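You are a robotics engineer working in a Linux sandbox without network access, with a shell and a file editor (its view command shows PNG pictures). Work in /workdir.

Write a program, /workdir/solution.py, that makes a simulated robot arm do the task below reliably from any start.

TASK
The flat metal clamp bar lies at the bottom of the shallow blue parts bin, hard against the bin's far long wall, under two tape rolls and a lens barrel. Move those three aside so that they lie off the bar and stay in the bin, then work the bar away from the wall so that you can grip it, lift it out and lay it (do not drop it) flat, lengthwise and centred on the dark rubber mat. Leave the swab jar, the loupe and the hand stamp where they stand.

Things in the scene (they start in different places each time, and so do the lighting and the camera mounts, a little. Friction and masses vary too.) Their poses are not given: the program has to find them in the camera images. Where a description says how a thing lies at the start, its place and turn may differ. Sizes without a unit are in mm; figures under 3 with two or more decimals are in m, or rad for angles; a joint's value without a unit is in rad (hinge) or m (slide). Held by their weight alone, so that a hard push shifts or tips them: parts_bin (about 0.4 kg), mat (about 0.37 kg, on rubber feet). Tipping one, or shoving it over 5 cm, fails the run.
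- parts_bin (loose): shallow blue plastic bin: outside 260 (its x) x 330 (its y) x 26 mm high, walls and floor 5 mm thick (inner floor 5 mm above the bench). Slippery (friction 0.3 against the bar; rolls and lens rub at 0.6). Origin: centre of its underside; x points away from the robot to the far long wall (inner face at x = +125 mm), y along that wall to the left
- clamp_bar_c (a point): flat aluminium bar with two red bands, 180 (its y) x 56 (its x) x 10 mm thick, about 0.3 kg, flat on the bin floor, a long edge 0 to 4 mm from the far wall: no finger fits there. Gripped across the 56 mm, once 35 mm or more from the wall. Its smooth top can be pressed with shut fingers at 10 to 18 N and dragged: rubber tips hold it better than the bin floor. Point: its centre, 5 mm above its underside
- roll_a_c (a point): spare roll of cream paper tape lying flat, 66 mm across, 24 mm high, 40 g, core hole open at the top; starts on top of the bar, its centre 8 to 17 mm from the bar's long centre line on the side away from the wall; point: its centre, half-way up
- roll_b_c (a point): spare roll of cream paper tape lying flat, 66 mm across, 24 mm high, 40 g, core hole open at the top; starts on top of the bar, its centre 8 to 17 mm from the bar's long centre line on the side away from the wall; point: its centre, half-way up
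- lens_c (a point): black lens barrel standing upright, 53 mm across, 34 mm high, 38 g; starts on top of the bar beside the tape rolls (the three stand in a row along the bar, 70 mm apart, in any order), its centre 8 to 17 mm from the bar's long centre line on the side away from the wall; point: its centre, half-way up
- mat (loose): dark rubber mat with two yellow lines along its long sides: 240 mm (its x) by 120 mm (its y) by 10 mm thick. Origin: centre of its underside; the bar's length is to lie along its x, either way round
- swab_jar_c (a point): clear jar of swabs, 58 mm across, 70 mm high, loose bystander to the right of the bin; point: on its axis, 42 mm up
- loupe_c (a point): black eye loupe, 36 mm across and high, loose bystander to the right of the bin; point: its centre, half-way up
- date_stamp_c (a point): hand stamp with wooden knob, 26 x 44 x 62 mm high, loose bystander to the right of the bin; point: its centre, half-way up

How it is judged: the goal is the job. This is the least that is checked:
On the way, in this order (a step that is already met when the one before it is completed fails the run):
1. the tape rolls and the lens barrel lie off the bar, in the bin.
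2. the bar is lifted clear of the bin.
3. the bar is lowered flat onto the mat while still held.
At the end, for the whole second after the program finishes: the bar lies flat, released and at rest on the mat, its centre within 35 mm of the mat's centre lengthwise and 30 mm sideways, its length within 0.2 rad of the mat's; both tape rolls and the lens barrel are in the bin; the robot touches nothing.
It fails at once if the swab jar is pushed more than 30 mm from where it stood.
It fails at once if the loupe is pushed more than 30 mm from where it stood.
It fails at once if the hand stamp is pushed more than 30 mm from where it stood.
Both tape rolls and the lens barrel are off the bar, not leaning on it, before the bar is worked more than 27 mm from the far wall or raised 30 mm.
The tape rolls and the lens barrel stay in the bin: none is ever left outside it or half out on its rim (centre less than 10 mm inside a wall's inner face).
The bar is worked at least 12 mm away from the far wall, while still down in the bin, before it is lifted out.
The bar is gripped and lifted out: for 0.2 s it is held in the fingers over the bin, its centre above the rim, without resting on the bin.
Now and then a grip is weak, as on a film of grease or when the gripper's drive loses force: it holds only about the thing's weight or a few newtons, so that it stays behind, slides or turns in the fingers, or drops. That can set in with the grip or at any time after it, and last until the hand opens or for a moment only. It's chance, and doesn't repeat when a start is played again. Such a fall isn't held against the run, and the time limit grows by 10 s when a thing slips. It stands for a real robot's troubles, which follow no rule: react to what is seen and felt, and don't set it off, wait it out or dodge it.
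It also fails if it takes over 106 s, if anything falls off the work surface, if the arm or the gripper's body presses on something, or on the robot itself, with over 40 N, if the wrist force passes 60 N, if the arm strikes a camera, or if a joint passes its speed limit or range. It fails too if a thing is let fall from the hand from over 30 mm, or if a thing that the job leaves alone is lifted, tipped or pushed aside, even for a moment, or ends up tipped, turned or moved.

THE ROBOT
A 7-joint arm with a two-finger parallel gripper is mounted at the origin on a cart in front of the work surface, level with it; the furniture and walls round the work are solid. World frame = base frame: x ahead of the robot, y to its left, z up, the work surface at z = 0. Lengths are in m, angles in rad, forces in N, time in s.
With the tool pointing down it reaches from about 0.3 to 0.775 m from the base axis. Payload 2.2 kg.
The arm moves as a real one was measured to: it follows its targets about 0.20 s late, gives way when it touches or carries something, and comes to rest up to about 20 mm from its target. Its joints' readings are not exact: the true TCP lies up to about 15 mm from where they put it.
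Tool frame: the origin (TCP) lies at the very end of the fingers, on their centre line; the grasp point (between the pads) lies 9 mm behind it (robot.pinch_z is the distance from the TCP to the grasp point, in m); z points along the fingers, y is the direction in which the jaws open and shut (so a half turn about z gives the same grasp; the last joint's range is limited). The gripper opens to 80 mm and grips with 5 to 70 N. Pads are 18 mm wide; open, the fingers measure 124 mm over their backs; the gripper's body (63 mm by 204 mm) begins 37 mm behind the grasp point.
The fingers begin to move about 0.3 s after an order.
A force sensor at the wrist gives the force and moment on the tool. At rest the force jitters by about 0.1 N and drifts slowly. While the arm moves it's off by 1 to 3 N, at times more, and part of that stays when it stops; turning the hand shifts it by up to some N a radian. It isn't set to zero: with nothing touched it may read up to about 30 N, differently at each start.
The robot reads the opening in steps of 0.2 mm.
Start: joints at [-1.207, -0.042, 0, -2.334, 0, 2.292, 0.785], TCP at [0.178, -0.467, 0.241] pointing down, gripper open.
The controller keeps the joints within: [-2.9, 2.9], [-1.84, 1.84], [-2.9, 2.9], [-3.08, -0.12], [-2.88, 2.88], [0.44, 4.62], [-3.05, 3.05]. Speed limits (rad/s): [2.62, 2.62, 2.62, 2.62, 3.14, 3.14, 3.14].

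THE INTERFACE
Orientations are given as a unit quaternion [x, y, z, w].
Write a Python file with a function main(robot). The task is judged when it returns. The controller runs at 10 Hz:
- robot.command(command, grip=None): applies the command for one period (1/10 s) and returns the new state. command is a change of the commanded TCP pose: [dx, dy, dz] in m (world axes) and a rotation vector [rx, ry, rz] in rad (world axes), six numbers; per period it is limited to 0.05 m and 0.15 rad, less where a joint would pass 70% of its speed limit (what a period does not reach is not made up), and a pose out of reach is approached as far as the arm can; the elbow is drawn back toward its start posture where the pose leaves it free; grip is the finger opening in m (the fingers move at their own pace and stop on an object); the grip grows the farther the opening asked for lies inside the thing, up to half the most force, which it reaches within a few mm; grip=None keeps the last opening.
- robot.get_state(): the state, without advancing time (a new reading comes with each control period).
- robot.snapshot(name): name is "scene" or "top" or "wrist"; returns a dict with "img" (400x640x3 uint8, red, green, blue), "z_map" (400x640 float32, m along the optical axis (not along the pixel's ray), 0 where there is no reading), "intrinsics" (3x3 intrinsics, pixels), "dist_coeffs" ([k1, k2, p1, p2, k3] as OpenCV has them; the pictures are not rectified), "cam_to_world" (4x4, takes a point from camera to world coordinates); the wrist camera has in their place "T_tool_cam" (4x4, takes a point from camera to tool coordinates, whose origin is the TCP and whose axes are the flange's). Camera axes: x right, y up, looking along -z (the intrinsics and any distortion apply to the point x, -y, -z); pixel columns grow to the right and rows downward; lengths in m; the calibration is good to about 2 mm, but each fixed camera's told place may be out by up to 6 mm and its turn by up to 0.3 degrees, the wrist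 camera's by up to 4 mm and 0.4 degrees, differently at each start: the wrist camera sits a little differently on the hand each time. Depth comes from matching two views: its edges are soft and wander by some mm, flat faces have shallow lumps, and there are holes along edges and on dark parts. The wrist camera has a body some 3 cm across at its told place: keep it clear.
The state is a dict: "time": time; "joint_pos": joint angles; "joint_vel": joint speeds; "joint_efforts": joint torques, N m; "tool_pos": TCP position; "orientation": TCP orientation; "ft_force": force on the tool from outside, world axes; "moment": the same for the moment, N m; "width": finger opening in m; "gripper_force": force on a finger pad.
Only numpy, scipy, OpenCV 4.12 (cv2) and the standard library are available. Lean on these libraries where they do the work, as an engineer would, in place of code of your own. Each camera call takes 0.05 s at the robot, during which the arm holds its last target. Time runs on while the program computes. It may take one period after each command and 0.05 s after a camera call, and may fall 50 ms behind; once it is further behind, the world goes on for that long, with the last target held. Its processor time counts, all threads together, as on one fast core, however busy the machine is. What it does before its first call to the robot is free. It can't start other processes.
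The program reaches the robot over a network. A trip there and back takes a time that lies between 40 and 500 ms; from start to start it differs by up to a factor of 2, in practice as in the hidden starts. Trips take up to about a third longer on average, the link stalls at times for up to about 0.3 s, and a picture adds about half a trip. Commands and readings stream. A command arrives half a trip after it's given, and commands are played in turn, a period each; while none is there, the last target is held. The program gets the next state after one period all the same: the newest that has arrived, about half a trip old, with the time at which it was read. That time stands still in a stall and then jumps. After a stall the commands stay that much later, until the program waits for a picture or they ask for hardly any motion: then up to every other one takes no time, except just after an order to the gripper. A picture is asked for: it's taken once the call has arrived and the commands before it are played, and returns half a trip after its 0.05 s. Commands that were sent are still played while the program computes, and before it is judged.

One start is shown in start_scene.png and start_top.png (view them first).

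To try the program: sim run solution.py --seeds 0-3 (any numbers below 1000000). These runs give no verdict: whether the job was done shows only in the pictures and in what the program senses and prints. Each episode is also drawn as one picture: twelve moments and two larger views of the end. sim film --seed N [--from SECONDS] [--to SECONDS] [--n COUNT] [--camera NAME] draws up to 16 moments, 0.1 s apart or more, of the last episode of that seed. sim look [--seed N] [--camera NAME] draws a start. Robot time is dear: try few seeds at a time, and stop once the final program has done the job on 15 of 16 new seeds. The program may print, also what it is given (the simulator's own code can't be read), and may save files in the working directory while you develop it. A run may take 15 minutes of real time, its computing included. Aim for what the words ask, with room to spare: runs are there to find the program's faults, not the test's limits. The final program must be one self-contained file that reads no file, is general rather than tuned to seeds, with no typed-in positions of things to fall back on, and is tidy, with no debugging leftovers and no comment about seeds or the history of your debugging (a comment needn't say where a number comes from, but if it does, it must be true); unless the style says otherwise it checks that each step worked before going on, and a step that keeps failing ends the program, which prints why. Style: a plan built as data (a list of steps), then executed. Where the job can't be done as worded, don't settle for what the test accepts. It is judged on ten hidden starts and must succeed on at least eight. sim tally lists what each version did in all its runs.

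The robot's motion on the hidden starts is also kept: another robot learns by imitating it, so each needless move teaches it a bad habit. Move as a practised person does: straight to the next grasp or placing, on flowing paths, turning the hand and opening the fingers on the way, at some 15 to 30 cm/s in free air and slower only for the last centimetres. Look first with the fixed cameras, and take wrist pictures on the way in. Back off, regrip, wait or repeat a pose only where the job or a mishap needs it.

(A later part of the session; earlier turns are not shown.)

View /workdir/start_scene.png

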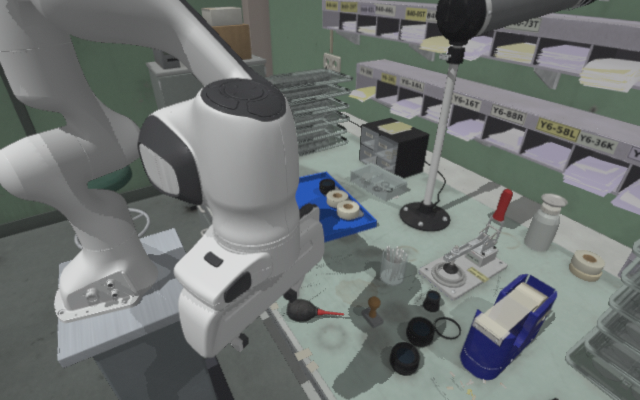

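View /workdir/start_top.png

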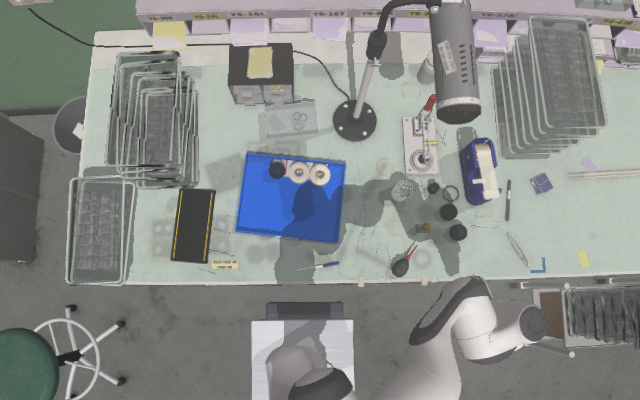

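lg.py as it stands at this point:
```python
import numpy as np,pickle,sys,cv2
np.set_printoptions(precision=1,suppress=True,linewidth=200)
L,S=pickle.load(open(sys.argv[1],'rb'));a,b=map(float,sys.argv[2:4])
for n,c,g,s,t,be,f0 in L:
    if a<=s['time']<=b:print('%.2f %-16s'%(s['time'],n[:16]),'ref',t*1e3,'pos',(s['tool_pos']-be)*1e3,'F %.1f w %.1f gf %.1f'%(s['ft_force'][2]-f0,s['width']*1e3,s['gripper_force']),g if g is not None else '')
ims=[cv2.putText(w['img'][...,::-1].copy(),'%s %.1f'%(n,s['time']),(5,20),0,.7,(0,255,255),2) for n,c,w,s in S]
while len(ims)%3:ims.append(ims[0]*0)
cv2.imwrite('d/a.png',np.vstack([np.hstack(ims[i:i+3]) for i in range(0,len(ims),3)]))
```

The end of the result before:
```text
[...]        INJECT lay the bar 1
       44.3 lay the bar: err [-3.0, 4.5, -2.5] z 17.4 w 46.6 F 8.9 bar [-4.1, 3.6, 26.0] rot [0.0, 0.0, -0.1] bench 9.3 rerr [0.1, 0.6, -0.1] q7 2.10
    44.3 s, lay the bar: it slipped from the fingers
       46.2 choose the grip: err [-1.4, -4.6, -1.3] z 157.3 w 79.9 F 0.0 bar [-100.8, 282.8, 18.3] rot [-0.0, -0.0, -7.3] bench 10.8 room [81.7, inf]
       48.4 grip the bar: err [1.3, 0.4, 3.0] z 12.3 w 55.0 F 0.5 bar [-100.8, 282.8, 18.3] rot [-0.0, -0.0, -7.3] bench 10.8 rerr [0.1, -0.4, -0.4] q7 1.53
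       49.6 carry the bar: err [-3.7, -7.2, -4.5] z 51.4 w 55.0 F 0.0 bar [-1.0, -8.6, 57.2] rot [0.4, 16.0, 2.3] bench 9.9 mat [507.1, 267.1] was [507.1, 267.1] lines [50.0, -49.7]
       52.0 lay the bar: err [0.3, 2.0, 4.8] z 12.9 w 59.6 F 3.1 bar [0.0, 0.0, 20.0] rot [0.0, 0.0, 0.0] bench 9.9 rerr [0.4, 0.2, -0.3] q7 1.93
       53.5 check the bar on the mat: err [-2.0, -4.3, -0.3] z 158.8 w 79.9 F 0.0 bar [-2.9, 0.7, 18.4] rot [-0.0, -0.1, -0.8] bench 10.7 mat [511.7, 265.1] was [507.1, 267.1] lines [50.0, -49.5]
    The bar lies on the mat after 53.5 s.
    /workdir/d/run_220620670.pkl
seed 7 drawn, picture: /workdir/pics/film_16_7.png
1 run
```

```bash
cd /workdir; python lg.py d/run_220476750.pkl 23.5 25 | sed 's/  */ /g'; python lg.py d/run_220476750.pkl 28 29.6| sed 's/  */ /g'; cp d/a.png d/b.png;  python lg.py d/run_220244539.pkl 12.5 14| sed 's/  */ /g'
```

View /workdir/d/b.png

View /workdir/d/a.png

View /workdir/pics/film_16_7.png

```text
23.57 grip item 2 ref [533.5 -83.8 19. ] pos [529.5 -85.5 20.6] F 0.1 w 79.9 gf 0.0 0.025
23.67 grip item 2 ref [533.5 -83.8 19. ] pos [530.2 -85.3 20.4] F 0.1 w 79.9 gf 0.0 
23.77 grip item 2 ref [533.5 -83.8 19. ] pos [531.7 -85.1 21.2] F 0.3 w 79.9 gf 0.0 
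23.88 grip item 2 ref [533.5 -83.8 19. ] pos [532.8 -85. 21.9] F -0.0 w 79.9 gf 0.0 
23.98 grip item 2 ref [533.5 -83.8 19. ] pos [533.1 -85. 22. ] F -0.3 w 74.6 gf 0.0 
24.07 grip item 2 ref [533.5 -83.8 19. ] pos [533.2 -85. 22. ] F -0.2 w 65.2 gf 5.4 
24.18 grip item 2 ref [533.5 -83.8 19. ] pos [533.2 -85. 22. ] F -0.3 w 63.8 gf 35.0 
24.26 park item 2 ref [533.5 -83.8 19. ] pos [533.2 -85. 22.1] F -0.3 w 63.8 gf 35.0 
24.38 park item 2 ref [533. -83.7 22.1] pos [533.2 -85. 22.1] F -0.2 w 65.0 gf 5.8 
24.46 park item 2 ref [530.6 -83.3 31. ] pos [533.2 -85. 22. ] F -0.2 w 65.0 gf 5.7 
24.58 park item 2 ref [522.6 -82. 36.9] pos [533.4 -85. 22.4] F -0.7 w 65.0 gf 5.7 
24.68 park item 2 ref [508. -79.5 36.7] pos [532. -84.6 24.1] F -0.5 w 64.8 gf 5.7 
24.77 park item 2 ref [487.3 -76.1 35.7] pos [526. -83.6 26.6] F 0.2 w 53.4 gf 0.0 
24.88 look at item 2 ref [467.9 -72.9 34.7] pos [511.4 -81.2 28.1] F 0.2 w 31.0 gf 0.0 0.08
24.98 look at item 2 ref [467.9 -72.9 37.8] pos [495.3 -78.7 27.3] F -0.0 w 25.9 gf 0.0 
28.07 grip item 2 ref [530. -82.3 19. ] pos [529.1 -84.2 20.1] F -0.2 w 79.9 gf 0.0 0.025
28.16 grip item 2 ref [530. -82.3 19. ] pos [530.9 -84.2 20.4] F 0.2 w 79.9 gf 0.0 
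28.24 grip item 2 ref [530. -82.3 19. ] pos [531.9 -84.1 20.9] F -0.0 w 79.9 gf 0.0 
28.36 grip item 2 ref [530. -82.3 19. ] pos [532.6 -84.1 21.3] F 0.1 w 79.9 gf 0.0 
28.47 grip item 2 ref [530. -82.3 19. ] pos [532.7 -84. 21.4] F -0.1 w 74.6 gf 0.0 
28.56 grip item 2 ref [530. -82.3 19. ] pos [532.7 -84. 21.4] F -0.1 w 65.9 gf 0.0 
28.65 grip item 2 ref [530. -82.3 19. ] pos [532.7 -84. 21.4] F -0.4 w 63.6 gf 35.0 
28.77 park item 2 ref [530. -82.3 19. ] pos [532.7 -84. 21.3] F 0.3 w 63.6 gf 26.2 
28.86 park item 2 ref [529.5 -82.3 21.9] pos [532.8 -84. 21.4] F 0.1 w 64.1 gf 6.0 
28.95 park item 2 ref [527.2 -81.9 30.5] pos [532.8 -84. 21.4] F 0.1 w 64.1 gf 5.7 
29.06 park item 2 ref [519.3 -80.7 36.3] pos [532.9 -84. 21.6] F -0.7 w 64.1 gf 5.7 
29.16 park item 2 ref [505.1 -78.5 36.1] pos [531.5 -83.7 23.1] F -1.1 w 64.1 gf 5.7 
29.26 park item 2 ref [485.1 -75.4 35. ] pos [525.1 -82.7 25.7] F -0.1 w 63.6 gf 5.7 
29.36 park item 2 ref [466.6 -72.5 34.1] pos [513.5 -80.8 27.5] F -0.4 w 45.7 gf 0.0 
29.46 look at item 2 ref [454.7 -70.6 30.6] pos [496.8 -78.2 27. ] F 0.3 w 28.7 gf 0.0 0.08
29.56 look at item 2 ref [454.7 -70.6 33.8] pos [480. -75.5 26.1] F 1.9 w 25.4 gf 0.9 
12.55 grip item 2 ref [607.6 -40.4 30. ] pos [608. -41.5 29.4] F -0.2 w 79.9 gf 0.0 
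12.66 grip item 2 ref [607.6 -40.4 30. ] pos [608.5 -41.5 29.7] F 0.3 w 74.6 gf 0.0 
12.76 grip item 2 ref [607.6 -40.4 30. ] pos [608.6 -41.5 29.7] F 0.4 w 65.2 gf 6.2 
12.86 grip item 2 ref [607.6 -40.4 30. ] pos [608.6 -41.6 29.7] F 0.5 w 64.3 gf 35.0 
12.96 park item 2 ref [607.6 -40.4 30. ] pos [608.7 -41.6 29.8] F 1.2 w 64.3 gf 35.0 
13.06 park item 2 ref [606.7 -40.3 32.9] pos [608.7 -41.7 29.8] F 0.6 w 65.0 gf 6.9 
13.16 park item 2 ref [603.2 -40.1 41.5] pos [608.7 -41.6 29.8] F 0.6 w 65.0 gf 6.7 
13.26 park item 2 ref [593.8 -39.5 47.4] pos [608.7 -41.7 29.8] F 0.7 w 65.0 gf 6.7 
13.34 park item 2 ref [578.1 -38.6 47.3] pos [608.8 -41.6 30. ] F -0.3 w 65.0 gf 6.7 
13.44 park item 2 ref [556.1 -37.3 46.7] pos [607.6 -41.5 32.1] F -0.2 w 64.8 gf 6.7 
13.57 park item 2 ref [530.8 -35.7 45.9] pos [598.7 -40.8 36. ] F 1.0 w 64.3 gf 6.7 
13.66 park item 2 ref [505.7 -34.2 45.2] pos [586.3 -40. 37.2] F 0.0 w 63.6 gf 6.7 
13.76 park item 2 ref [484.8 -33. 44.6] pos [566.9 -39. 36.5] F 0.3 w 48.5 gf 0.0 
13.85 look at item 2 ref [470.7 -32.1 41.1] pos [545.3 -37.9 34.9] F 0.5 w 31.0 gf 0.0 0.08
13.96 look at item 2 ref [470.7 -32.1 44.3] pos [518.3 -36.6 33.4] F 0.2 w 25.6 gf 0.0
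```

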